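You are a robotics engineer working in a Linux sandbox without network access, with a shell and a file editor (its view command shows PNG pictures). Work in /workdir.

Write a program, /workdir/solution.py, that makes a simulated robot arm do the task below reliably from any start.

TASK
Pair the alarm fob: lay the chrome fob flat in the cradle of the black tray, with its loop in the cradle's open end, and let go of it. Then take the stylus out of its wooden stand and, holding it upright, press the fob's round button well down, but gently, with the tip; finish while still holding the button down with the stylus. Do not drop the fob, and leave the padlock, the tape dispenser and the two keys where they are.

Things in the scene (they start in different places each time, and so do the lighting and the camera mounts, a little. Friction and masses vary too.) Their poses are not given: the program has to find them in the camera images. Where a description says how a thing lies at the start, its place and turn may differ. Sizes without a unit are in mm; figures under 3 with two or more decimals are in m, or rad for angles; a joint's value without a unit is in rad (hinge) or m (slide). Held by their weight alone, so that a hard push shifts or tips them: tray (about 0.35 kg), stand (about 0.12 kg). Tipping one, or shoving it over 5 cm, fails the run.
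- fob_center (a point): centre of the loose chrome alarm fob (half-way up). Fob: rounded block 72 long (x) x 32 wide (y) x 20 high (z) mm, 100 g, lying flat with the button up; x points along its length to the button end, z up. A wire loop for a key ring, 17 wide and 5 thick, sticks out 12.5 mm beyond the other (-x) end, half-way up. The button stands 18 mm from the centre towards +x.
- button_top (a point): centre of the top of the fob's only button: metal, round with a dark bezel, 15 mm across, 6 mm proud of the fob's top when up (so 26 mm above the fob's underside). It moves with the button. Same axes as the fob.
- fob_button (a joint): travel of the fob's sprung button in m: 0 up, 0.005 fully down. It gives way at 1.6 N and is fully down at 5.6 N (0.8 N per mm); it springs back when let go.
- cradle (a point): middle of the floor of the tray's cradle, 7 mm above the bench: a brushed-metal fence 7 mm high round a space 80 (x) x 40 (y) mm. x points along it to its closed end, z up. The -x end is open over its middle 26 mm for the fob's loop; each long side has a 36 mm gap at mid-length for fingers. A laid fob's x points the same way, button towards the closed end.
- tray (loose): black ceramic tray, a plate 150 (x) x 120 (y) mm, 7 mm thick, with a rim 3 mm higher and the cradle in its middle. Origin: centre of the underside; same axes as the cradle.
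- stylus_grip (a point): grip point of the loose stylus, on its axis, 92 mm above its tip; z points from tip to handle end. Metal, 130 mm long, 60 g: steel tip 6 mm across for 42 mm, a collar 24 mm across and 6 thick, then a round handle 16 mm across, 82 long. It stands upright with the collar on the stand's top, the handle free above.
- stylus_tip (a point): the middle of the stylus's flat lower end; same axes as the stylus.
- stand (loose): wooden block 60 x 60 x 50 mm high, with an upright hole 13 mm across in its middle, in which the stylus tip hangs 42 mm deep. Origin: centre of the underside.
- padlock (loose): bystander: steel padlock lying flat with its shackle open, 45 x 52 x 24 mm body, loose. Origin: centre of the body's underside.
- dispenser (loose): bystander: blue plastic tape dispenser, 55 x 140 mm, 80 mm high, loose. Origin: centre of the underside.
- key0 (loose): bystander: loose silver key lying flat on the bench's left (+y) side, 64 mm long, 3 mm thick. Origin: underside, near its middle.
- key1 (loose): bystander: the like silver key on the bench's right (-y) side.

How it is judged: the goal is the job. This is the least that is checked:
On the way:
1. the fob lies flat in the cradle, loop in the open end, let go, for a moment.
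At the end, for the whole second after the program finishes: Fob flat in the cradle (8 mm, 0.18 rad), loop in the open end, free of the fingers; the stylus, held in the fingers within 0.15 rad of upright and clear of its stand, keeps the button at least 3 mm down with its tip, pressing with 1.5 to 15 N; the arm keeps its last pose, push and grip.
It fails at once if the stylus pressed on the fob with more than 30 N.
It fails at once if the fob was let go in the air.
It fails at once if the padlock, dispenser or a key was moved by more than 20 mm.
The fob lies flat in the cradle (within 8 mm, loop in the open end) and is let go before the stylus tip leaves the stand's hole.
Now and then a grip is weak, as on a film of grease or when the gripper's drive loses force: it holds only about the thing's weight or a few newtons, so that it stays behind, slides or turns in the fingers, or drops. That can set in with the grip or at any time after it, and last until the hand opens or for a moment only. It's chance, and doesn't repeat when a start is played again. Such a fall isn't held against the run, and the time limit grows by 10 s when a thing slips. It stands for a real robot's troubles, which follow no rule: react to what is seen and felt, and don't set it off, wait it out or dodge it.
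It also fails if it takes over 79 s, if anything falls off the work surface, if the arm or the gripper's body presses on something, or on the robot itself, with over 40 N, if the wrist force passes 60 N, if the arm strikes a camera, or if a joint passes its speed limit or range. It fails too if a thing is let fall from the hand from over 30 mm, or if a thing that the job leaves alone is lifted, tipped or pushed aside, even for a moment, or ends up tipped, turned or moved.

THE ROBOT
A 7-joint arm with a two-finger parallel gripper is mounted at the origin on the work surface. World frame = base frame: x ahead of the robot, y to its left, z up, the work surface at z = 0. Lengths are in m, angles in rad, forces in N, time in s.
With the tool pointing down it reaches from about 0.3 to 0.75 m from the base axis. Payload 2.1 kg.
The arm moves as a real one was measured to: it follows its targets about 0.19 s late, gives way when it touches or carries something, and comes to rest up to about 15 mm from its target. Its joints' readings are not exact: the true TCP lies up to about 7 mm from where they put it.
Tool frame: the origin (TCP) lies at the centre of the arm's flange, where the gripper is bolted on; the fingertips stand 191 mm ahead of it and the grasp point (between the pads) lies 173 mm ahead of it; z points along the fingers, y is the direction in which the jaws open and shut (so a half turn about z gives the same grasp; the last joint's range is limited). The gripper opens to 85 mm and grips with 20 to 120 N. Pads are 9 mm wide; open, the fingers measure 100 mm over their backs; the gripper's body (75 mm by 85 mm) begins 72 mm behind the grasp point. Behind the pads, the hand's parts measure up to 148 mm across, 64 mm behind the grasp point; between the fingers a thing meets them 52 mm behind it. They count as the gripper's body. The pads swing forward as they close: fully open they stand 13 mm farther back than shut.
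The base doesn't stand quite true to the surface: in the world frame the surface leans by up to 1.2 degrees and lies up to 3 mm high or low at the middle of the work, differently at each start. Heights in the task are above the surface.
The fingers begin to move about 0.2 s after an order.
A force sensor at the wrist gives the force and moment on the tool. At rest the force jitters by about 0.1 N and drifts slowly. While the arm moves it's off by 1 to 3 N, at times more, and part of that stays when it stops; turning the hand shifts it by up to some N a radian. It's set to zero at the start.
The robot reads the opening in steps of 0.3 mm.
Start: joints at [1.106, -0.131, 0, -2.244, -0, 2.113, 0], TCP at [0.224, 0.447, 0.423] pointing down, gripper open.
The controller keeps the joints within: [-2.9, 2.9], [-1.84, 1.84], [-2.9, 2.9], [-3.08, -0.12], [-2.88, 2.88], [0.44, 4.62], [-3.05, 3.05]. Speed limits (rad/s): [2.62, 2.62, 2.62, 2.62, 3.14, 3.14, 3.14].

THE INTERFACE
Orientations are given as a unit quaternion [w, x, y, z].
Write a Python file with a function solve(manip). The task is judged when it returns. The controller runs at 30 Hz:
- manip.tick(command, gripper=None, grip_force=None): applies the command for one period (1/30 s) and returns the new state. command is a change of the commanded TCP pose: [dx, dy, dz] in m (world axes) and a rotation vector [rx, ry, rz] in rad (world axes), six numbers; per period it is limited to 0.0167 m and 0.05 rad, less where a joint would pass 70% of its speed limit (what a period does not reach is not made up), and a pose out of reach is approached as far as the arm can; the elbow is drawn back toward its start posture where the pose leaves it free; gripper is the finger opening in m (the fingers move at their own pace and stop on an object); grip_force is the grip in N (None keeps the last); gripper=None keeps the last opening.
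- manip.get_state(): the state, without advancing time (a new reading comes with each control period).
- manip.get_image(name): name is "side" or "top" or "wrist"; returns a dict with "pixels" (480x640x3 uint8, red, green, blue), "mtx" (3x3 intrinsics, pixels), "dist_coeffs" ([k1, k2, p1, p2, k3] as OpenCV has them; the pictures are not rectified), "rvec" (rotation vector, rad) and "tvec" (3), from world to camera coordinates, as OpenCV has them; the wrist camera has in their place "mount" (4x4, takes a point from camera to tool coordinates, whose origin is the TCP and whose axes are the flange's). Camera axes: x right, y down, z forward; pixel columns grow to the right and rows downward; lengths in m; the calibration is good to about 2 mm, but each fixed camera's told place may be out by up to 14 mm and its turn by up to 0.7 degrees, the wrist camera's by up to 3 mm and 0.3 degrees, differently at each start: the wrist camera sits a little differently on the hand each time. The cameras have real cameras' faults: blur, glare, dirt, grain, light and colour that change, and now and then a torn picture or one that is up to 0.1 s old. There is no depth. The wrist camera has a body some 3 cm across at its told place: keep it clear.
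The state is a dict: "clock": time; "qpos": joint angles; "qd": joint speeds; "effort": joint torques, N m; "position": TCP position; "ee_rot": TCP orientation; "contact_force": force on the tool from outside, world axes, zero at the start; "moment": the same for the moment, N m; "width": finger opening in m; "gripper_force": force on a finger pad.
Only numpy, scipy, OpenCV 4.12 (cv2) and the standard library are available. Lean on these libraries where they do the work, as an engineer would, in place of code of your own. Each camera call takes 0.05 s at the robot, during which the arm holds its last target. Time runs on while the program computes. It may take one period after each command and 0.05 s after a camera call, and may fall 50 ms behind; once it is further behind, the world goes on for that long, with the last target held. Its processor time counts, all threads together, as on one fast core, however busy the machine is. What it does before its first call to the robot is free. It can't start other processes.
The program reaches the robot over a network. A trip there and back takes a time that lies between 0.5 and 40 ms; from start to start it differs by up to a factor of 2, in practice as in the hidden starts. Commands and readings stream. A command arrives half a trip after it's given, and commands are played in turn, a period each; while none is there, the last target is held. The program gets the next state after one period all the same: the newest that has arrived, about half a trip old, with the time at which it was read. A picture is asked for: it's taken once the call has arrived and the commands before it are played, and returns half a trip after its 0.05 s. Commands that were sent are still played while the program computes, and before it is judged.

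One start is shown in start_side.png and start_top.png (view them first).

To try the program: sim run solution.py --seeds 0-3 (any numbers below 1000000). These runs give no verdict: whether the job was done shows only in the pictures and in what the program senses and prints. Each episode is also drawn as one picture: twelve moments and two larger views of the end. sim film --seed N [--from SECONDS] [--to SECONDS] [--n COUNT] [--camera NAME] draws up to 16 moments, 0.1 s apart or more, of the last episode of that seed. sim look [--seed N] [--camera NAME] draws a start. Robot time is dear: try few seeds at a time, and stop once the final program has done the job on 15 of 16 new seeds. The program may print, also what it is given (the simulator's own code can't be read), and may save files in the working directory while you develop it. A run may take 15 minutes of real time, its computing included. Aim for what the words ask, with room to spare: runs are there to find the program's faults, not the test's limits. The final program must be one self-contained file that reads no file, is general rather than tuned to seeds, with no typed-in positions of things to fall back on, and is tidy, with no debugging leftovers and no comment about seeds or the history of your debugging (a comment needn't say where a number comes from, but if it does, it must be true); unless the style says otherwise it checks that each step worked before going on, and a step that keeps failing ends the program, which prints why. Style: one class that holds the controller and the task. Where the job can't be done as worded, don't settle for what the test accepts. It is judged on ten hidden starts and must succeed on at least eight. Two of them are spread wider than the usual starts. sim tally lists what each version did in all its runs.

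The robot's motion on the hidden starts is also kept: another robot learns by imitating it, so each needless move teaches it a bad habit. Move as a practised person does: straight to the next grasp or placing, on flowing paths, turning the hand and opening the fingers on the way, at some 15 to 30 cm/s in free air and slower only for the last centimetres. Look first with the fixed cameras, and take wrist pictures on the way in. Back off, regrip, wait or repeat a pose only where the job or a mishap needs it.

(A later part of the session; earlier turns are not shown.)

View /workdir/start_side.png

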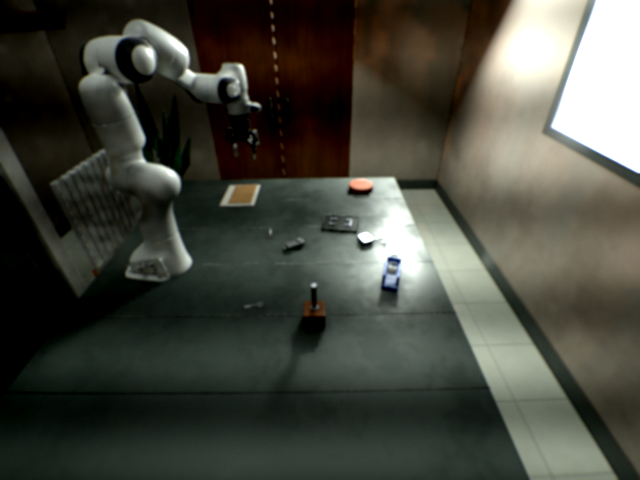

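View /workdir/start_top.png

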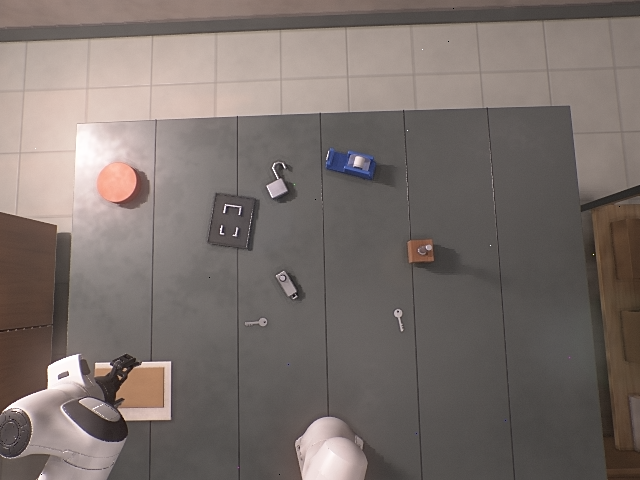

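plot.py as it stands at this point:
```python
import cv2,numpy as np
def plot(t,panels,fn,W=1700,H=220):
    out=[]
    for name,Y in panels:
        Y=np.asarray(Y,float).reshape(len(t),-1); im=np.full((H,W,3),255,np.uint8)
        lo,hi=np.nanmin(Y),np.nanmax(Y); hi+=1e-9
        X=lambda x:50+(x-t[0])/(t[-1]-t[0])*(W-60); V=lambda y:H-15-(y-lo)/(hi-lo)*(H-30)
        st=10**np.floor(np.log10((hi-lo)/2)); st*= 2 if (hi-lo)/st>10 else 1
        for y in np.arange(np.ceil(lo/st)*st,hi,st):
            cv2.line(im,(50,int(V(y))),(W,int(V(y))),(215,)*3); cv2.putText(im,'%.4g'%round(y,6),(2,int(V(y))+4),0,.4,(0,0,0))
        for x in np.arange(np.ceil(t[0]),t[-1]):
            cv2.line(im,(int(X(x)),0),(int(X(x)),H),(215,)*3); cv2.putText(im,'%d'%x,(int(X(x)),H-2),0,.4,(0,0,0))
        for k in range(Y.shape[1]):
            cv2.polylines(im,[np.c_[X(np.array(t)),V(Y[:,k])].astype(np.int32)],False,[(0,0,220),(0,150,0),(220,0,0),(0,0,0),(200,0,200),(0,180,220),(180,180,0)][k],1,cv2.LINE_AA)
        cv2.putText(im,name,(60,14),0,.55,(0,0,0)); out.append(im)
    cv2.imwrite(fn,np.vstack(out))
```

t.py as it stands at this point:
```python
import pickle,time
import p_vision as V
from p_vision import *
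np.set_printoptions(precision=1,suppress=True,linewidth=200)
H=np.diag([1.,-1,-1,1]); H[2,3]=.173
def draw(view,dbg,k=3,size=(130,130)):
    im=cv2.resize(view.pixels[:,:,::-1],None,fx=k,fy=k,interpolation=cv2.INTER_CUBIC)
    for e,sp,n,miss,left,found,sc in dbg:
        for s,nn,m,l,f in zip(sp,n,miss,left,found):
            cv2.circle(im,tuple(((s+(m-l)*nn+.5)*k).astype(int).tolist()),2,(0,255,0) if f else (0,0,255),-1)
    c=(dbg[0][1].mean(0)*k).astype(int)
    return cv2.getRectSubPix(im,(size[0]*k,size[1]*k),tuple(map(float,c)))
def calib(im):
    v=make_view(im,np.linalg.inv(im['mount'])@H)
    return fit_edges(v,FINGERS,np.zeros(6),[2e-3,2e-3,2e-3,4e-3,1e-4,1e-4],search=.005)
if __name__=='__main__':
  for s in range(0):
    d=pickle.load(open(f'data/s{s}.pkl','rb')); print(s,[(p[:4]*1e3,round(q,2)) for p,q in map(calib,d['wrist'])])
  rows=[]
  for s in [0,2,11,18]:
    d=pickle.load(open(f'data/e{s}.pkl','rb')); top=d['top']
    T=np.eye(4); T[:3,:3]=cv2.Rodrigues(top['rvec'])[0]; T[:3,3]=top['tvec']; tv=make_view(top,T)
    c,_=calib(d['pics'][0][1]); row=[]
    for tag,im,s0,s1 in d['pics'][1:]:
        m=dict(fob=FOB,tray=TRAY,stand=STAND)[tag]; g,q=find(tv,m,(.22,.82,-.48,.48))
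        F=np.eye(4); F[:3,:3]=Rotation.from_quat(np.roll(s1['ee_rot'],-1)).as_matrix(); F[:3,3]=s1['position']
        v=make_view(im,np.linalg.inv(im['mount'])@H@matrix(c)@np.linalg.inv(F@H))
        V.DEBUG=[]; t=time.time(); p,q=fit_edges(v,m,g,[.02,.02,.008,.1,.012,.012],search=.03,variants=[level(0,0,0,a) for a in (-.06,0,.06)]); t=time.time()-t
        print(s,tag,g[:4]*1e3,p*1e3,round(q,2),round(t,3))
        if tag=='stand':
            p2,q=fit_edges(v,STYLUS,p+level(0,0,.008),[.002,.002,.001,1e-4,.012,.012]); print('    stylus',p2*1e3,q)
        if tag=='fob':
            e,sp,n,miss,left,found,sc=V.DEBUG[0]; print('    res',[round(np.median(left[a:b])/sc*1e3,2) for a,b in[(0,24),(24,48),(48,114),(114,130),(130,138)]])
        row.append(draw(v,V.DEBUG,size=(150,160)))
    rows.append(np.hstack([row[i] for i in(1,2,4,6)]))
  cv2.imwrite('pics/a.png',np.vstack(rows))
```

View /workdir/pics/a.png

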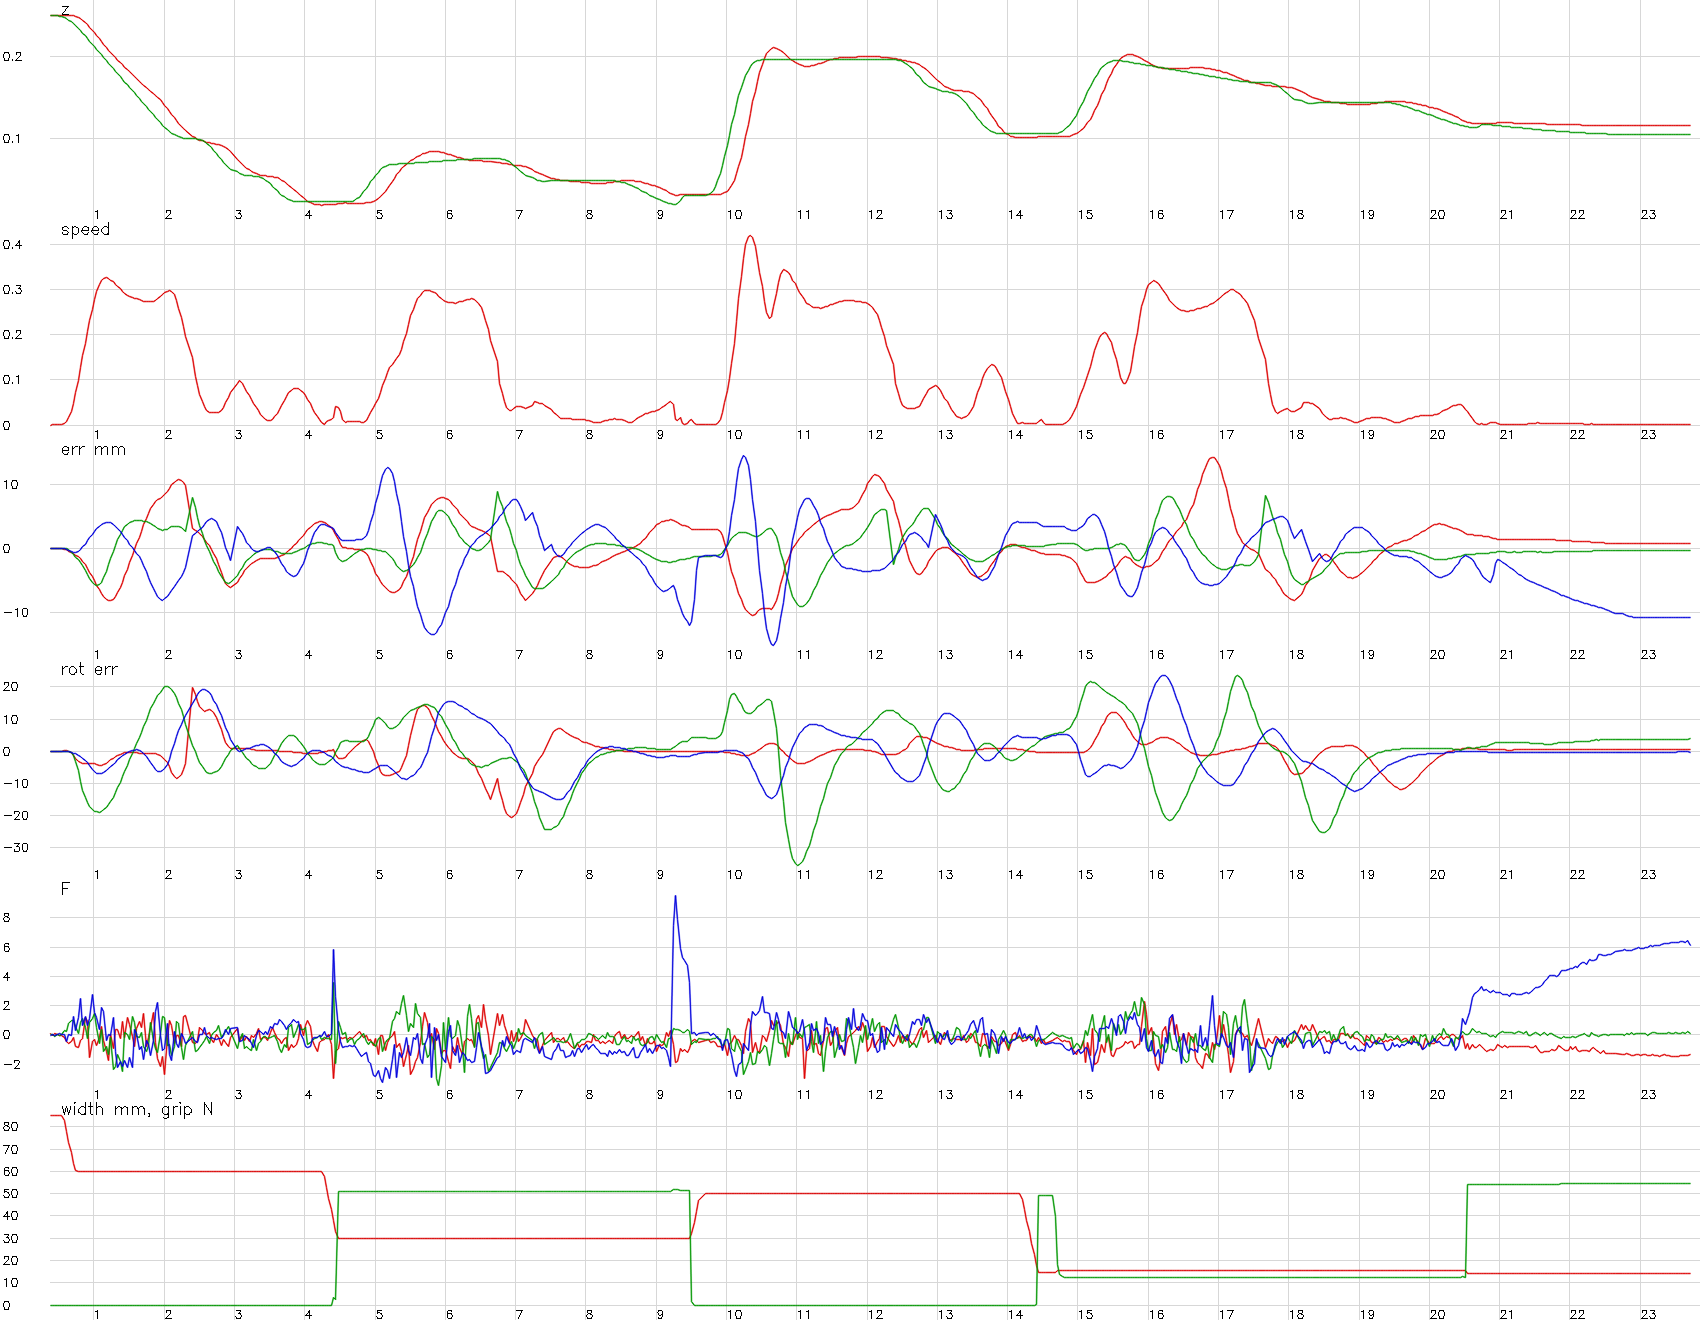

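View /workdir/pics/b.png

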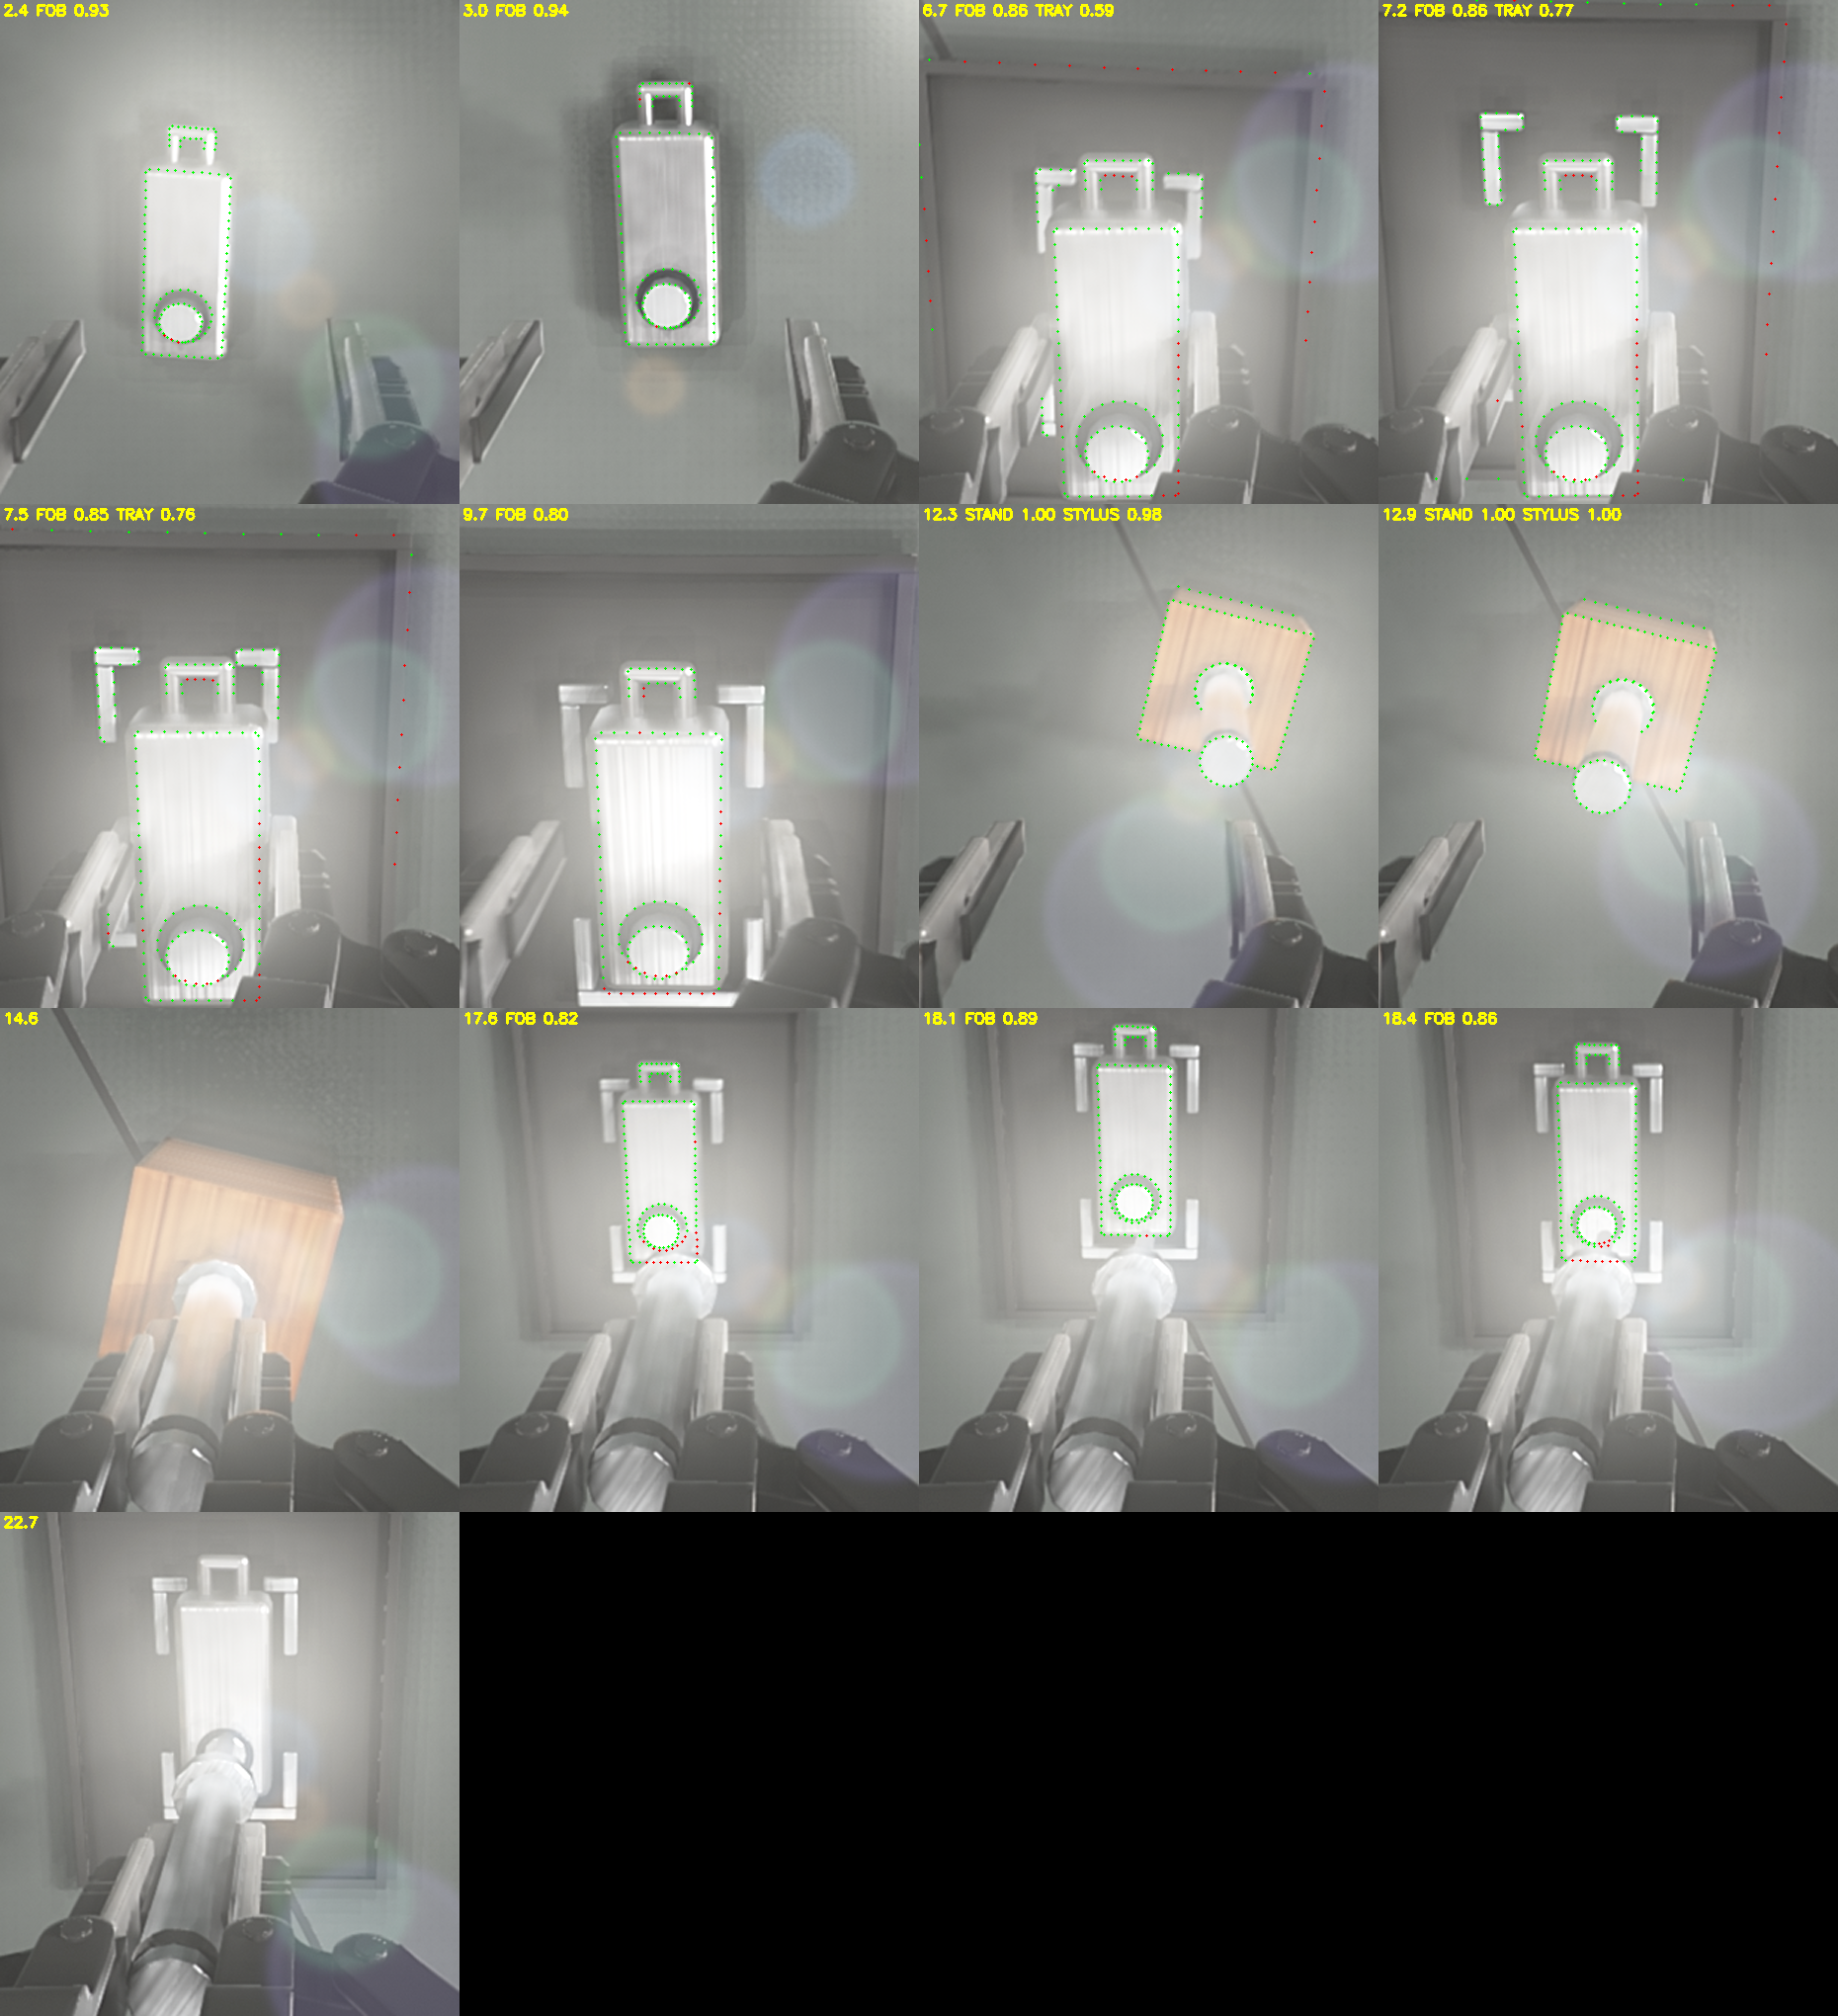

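```bash
cd /workdir; cat > ident.py <<'E'
import pickle,numpy as np
from scipy.spatial.transform import Rotation as Rot
np.set_printoptions(precision=4,suppress=True,linewidth=200)
DH=[(0,.333,0),(0,0,-1),(0,.316,1),(.0825,0,1),(-.0825,.384,-1),(0,0,1),(.088,.107,1)]
def jac(q):
    T=np.eye(4); ax=[];o=[]
    for (a,d,al),th in zip(DH,q):
        ca,sa=(1,0) if al==0 else (0,al); c,s=np.cos(th),np.sin(th)
        T=T@np.array([[c,-s,0,a],[s*ca,c*ca,-sa,-sa*d],[s*sa,c*sa,ca,ca*d],[0,0,0,1]]); ax.append(T[:3,2]);o.append(T[:3,3])
    ax=np.array(ax);return T,np.vstack([np.cross(ax,T[:3,3]-np.array(o)).T,ax.T])
for s in [0,2,11,18]:
  L=pickle.load(open(f'data/e{s}.pkl','rb'))['log']; g=lambda k:np.array([l[k] for l in L])
  t=g('clock'); q=g('qpos'); qd=g('qd'); R=Rot.from_quat(np.roll(g('ee_rot'),-1,1)); cR=Rot.from_quat(g('cR'))
  J=np.array([jac(x)[1] for x in q]); 
  if s==0: print(jac(q[50])[0][:3,3],g('position')[50],jac(q[50])[0][:3,:3]-R[50].as_matrix())
  qs=np.gradient(q,t,axis=0); qdd=np.gradient(qs,t,axis=0)
  res=[]
  for dl in (0,1,2,3,4):
   for mode,v0 in [('t',.003),('t',.01),('t',.03),('t',.06),('h',.001),('h',.003),('h',.01)]:
    k=np.maximum(np.arange(len(t))-dl,0)
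    e=np.c_[g('cp')[k]-g('position'),(cR[k]*R.inv()).as_rotvec()]
    if mode=='t': z=np.tanh(qs/v0)
    else:
        z=np.zeros_like(q)
        for i in range(1,len(q)): dq=q[i]-q[i-1]; z[i]=np.sign(dq)+(z[i-1]-np.sign(dq))*np.exp(-abs(dq)/v0)
    A=np.concatenate([J*z[:,None],J*qs[:,None],J*qdd[:,None]],2); W=np.array([1,1,1,.3,.3,.3])
    x=np.linalg.lstsq((A*W[:,None]).reshape(-1,21),(e*W).ravel(),rcond=None)[0]; r=e-A@x
    res.append((np.sqrt(((r*W)**2).mean()),dl,mode,v0,x,r.std(0)))
  res.sort(key=lambda r:r[0]); print([(round(r[0]*1e3,2),)+r[1:4] for r in res[:8]]); print(res[0][4].reshape(3,7),res[0][5])
E
python3 ident.py
```

```text
[0.3894 0.1607 0.391 ] [0.3894 0.1607 0.391 ] [[ 0. -0.  0.]
 [-0. -0. -0.]
 [-0.  0.  0.]]
[(np.float64(2.47), 4, 'h', 0.001), (np.float64(2.49), 4, 'h', 0.003), (np.float64(2.51), 4, 'h', 0.01), (np.float64(2.52), 4, 't', 0.003), (np.float64(2.55), 4, 't', 0.01), (np.float64(2.56), 3, 'h', 0.001), (np.float64(2.58), 3, 'h', 0.003), (np.float64(2.59), 3, 't', 0.003)]
[[ 0.0023  0.      0.0005  0.0004  0.0117  0.0075  0.0158]
 [ 0.05    0.1287  0.0429  0.1141  0.082   0.1391  0.0511]
 [ 0.0036  0.0068  0.0018  0.0016  0.0005  0.0023 -0.0008]] [0.0036 0.002  0.0023 0.0071 0.0065 0.0035]
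[(np.float64(2.56), 4, 'h', 0.001), (np.float64(2.6), 4, 'h', 0.003), (np.float64(2.64), 4, 't', 0.003), (np.float64(2.65), 3, 'h', 0.001), (np.float64(2.67), 4, 'h', 0.01), (np.float64(2.68), 3, 'h', 0.003), (np.float64(2.69), 4, 't', 0.01), (np.float64(2.7), 3, 't', 0.003)]
[[ 0.001   0.001   0.0013  0.0012  0.0102  0.0098  0.0143]
 [ 0.0621  0.1229  0.0243  0.1104  0.1406  0.1366  0.0658]
 [ 0.0041  0.0072  0.0042  0.0016 -0.0067  0.0022 -0.    ]] [0.0036 0.0019 0.0022 0.0071 0.0065 0.0064]
[(np.float64(2.53), 4, 'h', 0.001), (np.float64(2.55), 4, 'h', 0.003), (np.float64(2.57), 4, 'h', 0.01), (np.float64(2.64), 3, 'h', 0.001), (np.float64(2.65), 3, 'h', 0.003), (np.float64(2.66), 3, 'h', 0.01), (np.float64(2.74), 4, 't', 0.003), (np.float64(2.79), 2, 'h', 0.001)]
[[ 0.003   0.0002  0.0017  0.0006  0.0121  0.0078  0.0114]
 [ 0.0476  0.1331  0.0329  0.119   0.0304  0.1487  0.0658]
 [ 0.0007  0.0067 -0.0004  0.0012  0.0117  0.0017 -0.0046]] [0.0033 0.0023 0.0026 0.0057 0.007  0.0041]
[(np.float64(2.74), 4, 'h', 0.001), (np.float64(2.74), 4, 't', 0.003), (np.float64(2.76), 4, 'h', 0.003), (np.float64(2.79), 4, 'h', 0.01), (np.float64(2.79), 4, 't', 0.01), (np.float64(2.82), 3, 't', 0.003), (np.float64(2.85), 3, 'h', 0.001), (np.float64(2.87), 3, 'h', 0.003)]
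[[ 0.001   0.0004  0.0004  0.0005  0.0108  0.0084  0.0049]
 [ 0.0622  0.1367  0.0541  0.1261  0.1089  0.1561  0.1038]
 [ 0.0017  0.0075  0.0024  0.0022  0.0048  0.0029 -0.0028]] [0.0036 0.0018 0.0023 0.0061 0.0075 0.0081]
```

```bash
cd /workdir; cat > t.py <<'E'
exec(open('ident.py').read().split('for s in')[0])
from plot import plot
L=pickle.load(open(f'data/e11.pkl','rb'))['log']; g=lambda k:np.array([l[k] for l in L])
t=g('clock'); q=g('qpos'); R=Rot.from_quat(np.roll(g('ee_rot'),-1,1)); cR=Rot.from_quat(g('cR'))
J=np.array([jac(x)[1] for x in q]); qs=np.gradient(q,t,axis=0)
k=np.maximum(np.arange(len(t))-6,0)
e=np.c_[g('cp')[k]-g('position'),(cR[k]*R.inv()).as_rotvec()]
dq=np.einsum('nij,nj->ni',np.linalg.pinv(J),e)
plot(t,[('dq%d mrad, qd*50'%(i+1),np.c_[dq[:,i]*1e3,qs[:,i]*50]) for i in range(7)],'pics/a.png')
E
python3 t.py
```

View /workdir/pics/a.png

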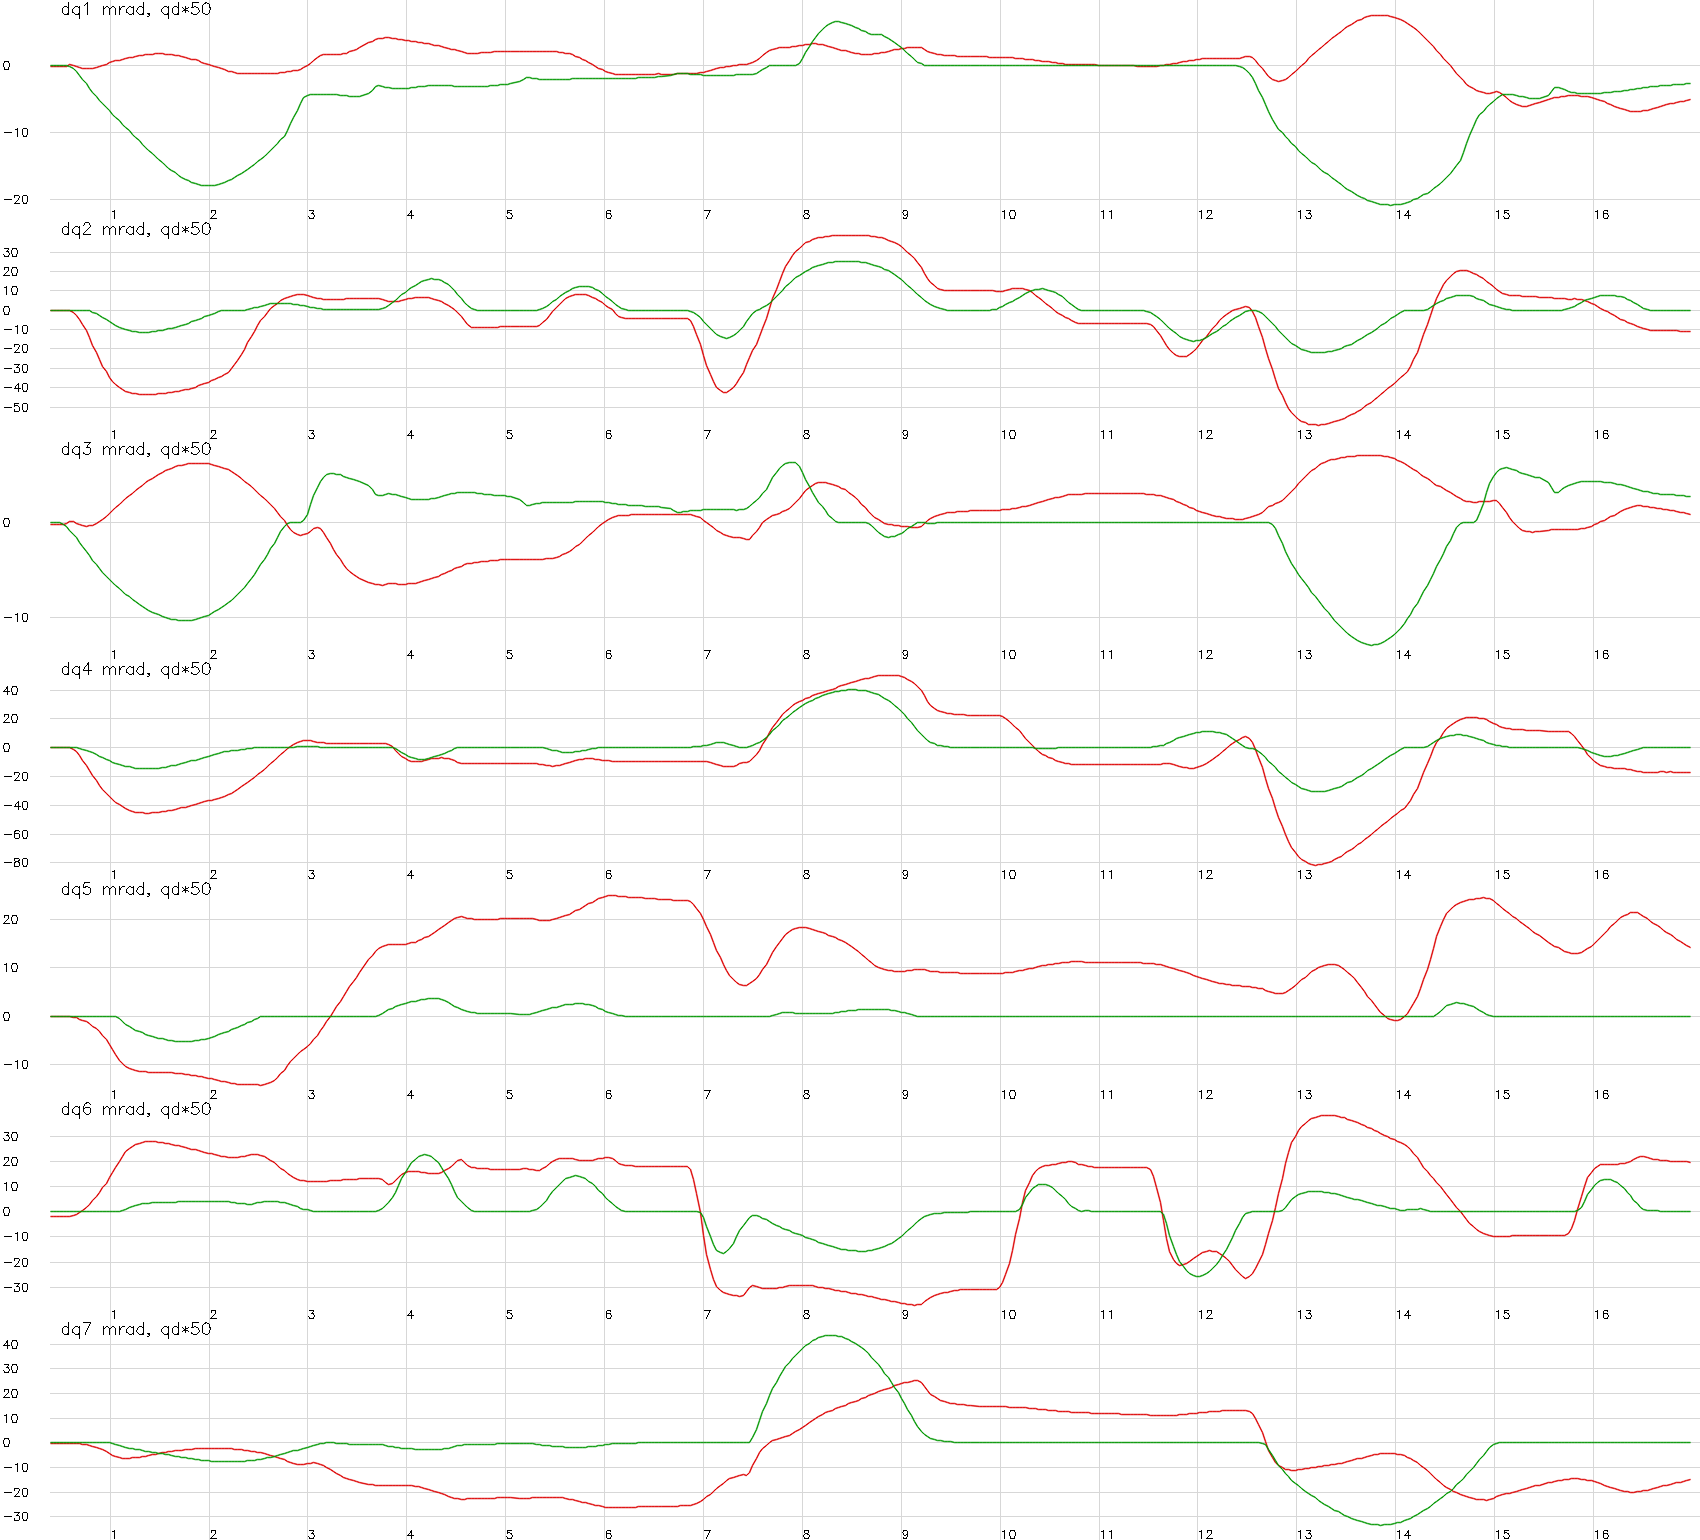

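```bash
cd /workdir; cat > t.py <<'E'
exec(open('ident.py').read().split('for s in')[0])
from scipy.optimize import least_squares
data=[]
for s in [0,2,11,18]:
  L=pickle.load(open(f'data/e{s}.pkl','rb'))['log']; g=lambda k:np.array([l[k] for l in L])
  t=g('clock'); q=g('qpos'); R=Rot.from_quat(np.roll(g('ee_rot'),-1,1)); cR=Rot.from_quat(g('cR'))
  J=np.array([jac(x)[1] for x in q]); qs=np.gradient(q,t,axis=0); qdd=np.gradient(qs,t,axis=0)
  z=np.zeros_like(q)
  for i in range(1,len(q)): dq=q[i]-q[i-1]; z[i]=np.sign(dq)+(z[i-1]-np.sign(dq))*np.exp(-abs(dq)/.001)
  data.append((J,z,qs,qdd,[np.c_[g('cp')[k]-g('position'),(cR[k]*R.inv()).as_rotvec()] for k in [np.maximum(np.arange(len(t))-dl,0) for dl in range(6)]]))
W=np.array([1,1,1,.3,.3,.3])
def fit(d,dl,kx,kr):
    J,z,qs,qdd,E=d; e=E[dl]
    K=np.diag([40,30,50,25,35,25,10.])+np.einsum('nij,i,nik->njk',J,[kx]*3+[kr]*3,J); C=J@np.linalg.inv(K)
    v=np.einsum('nij,nj->ni',J,qs); a=np.einsum('nij,nj->ni',J,qdd)
    f=lambda w:np.einsum('nij,nkj,nk->ni',C,J,w)[...,None]
    A=np.concatenate([C*z[:,None],C*qs[:,None],f(v*[1,1,1,0,0,0]),f(v*[0,0,0,1,1,1]),f(a*[1,1,1,0,0,0]),v[...,None]],2)
    x=np.linalg.lstsq((A*W[:,None]).reshape(-1,A.shape[2]),(e*W).ravel(),rcond=None)[0]; r=e-A@x
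    return np.sqrt(((r*W)**2).mean())*1e3,x,r.std(0)
for kx,kr in [(400,15),(750,15),(200,15),(400,5),(1200,15),(750,40)]: print(kx,kr,[round(np.mean([fit(d,dl,kx,kr)[0] for d in data]),2) for dl in range(5)])
for d in data: print(*fit(d,2,750,15))
E
python3 t.py | sed 's/np.float64//g'
```

```text
400 15 [(2.87), (2.47), (2.18), (1.99), (1.87)]
750 15 [(2.79), (2.4), (2.11), (1.92), (1.8)]
200 15 [(2.99), (2.6), (2.3), (2.11), (1.99)]
400 5 [(2.91), (2.5), (2.2), (2.0), (1.88)]
1200 15 [(2.81), (2.42), (2.14), (1.95), (1.84)]
750 40 [(2.79), (2.42), (2.14), (1.96), (1.85)]
2.030441056476871 [ 0.6429  0.3885 -0.459   1.1259  0.4951  0.4371  0.292   1.4264  8.5268 -0.8726  2.1992  2.4759  0.3617  0.3131 -0.5741  0.508   9.7541  0.1128] [0.0022 0.0015 0.0019 0.0056 0.0059 0.0028]
2.0879749337183737 [  0.1485   0.3533   0.0549   1.0887   0.4751   0.4934   0.2733   4.6863   8.8419 -12.745    2.3797   2.3576   0.2236   0.2873   0.0362   0.4712  10.3536   0.1145] [0.0022 0.0015 0.0018 0.006  0.0054 0.0044]
2.084946937909945 [ 0.4852  0.3091 -0.0698  1.1161  0.7213  0.4086  0.2792 -0.2172  9.0352 -5.7944  2.9533 -0.6269  0.3419  0.3739 -0.053   0.2048  9.3554  0.1146] [0.0022 0.0018 0.002  0.0051 0.0052 0.0035]
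2.251353858073448 [ 0.4194  0.3242 -0.7469  0.9308  0.6549  0.4705  0.1543 -0.3575  8.3615 -0.139   3.8748  1.9139  0.267   0.4449 -0.5491  0.4901  9.9439  0.124 ] [0.0023 0.0016 0.002  0.0055 0.0059 0.0058]
```

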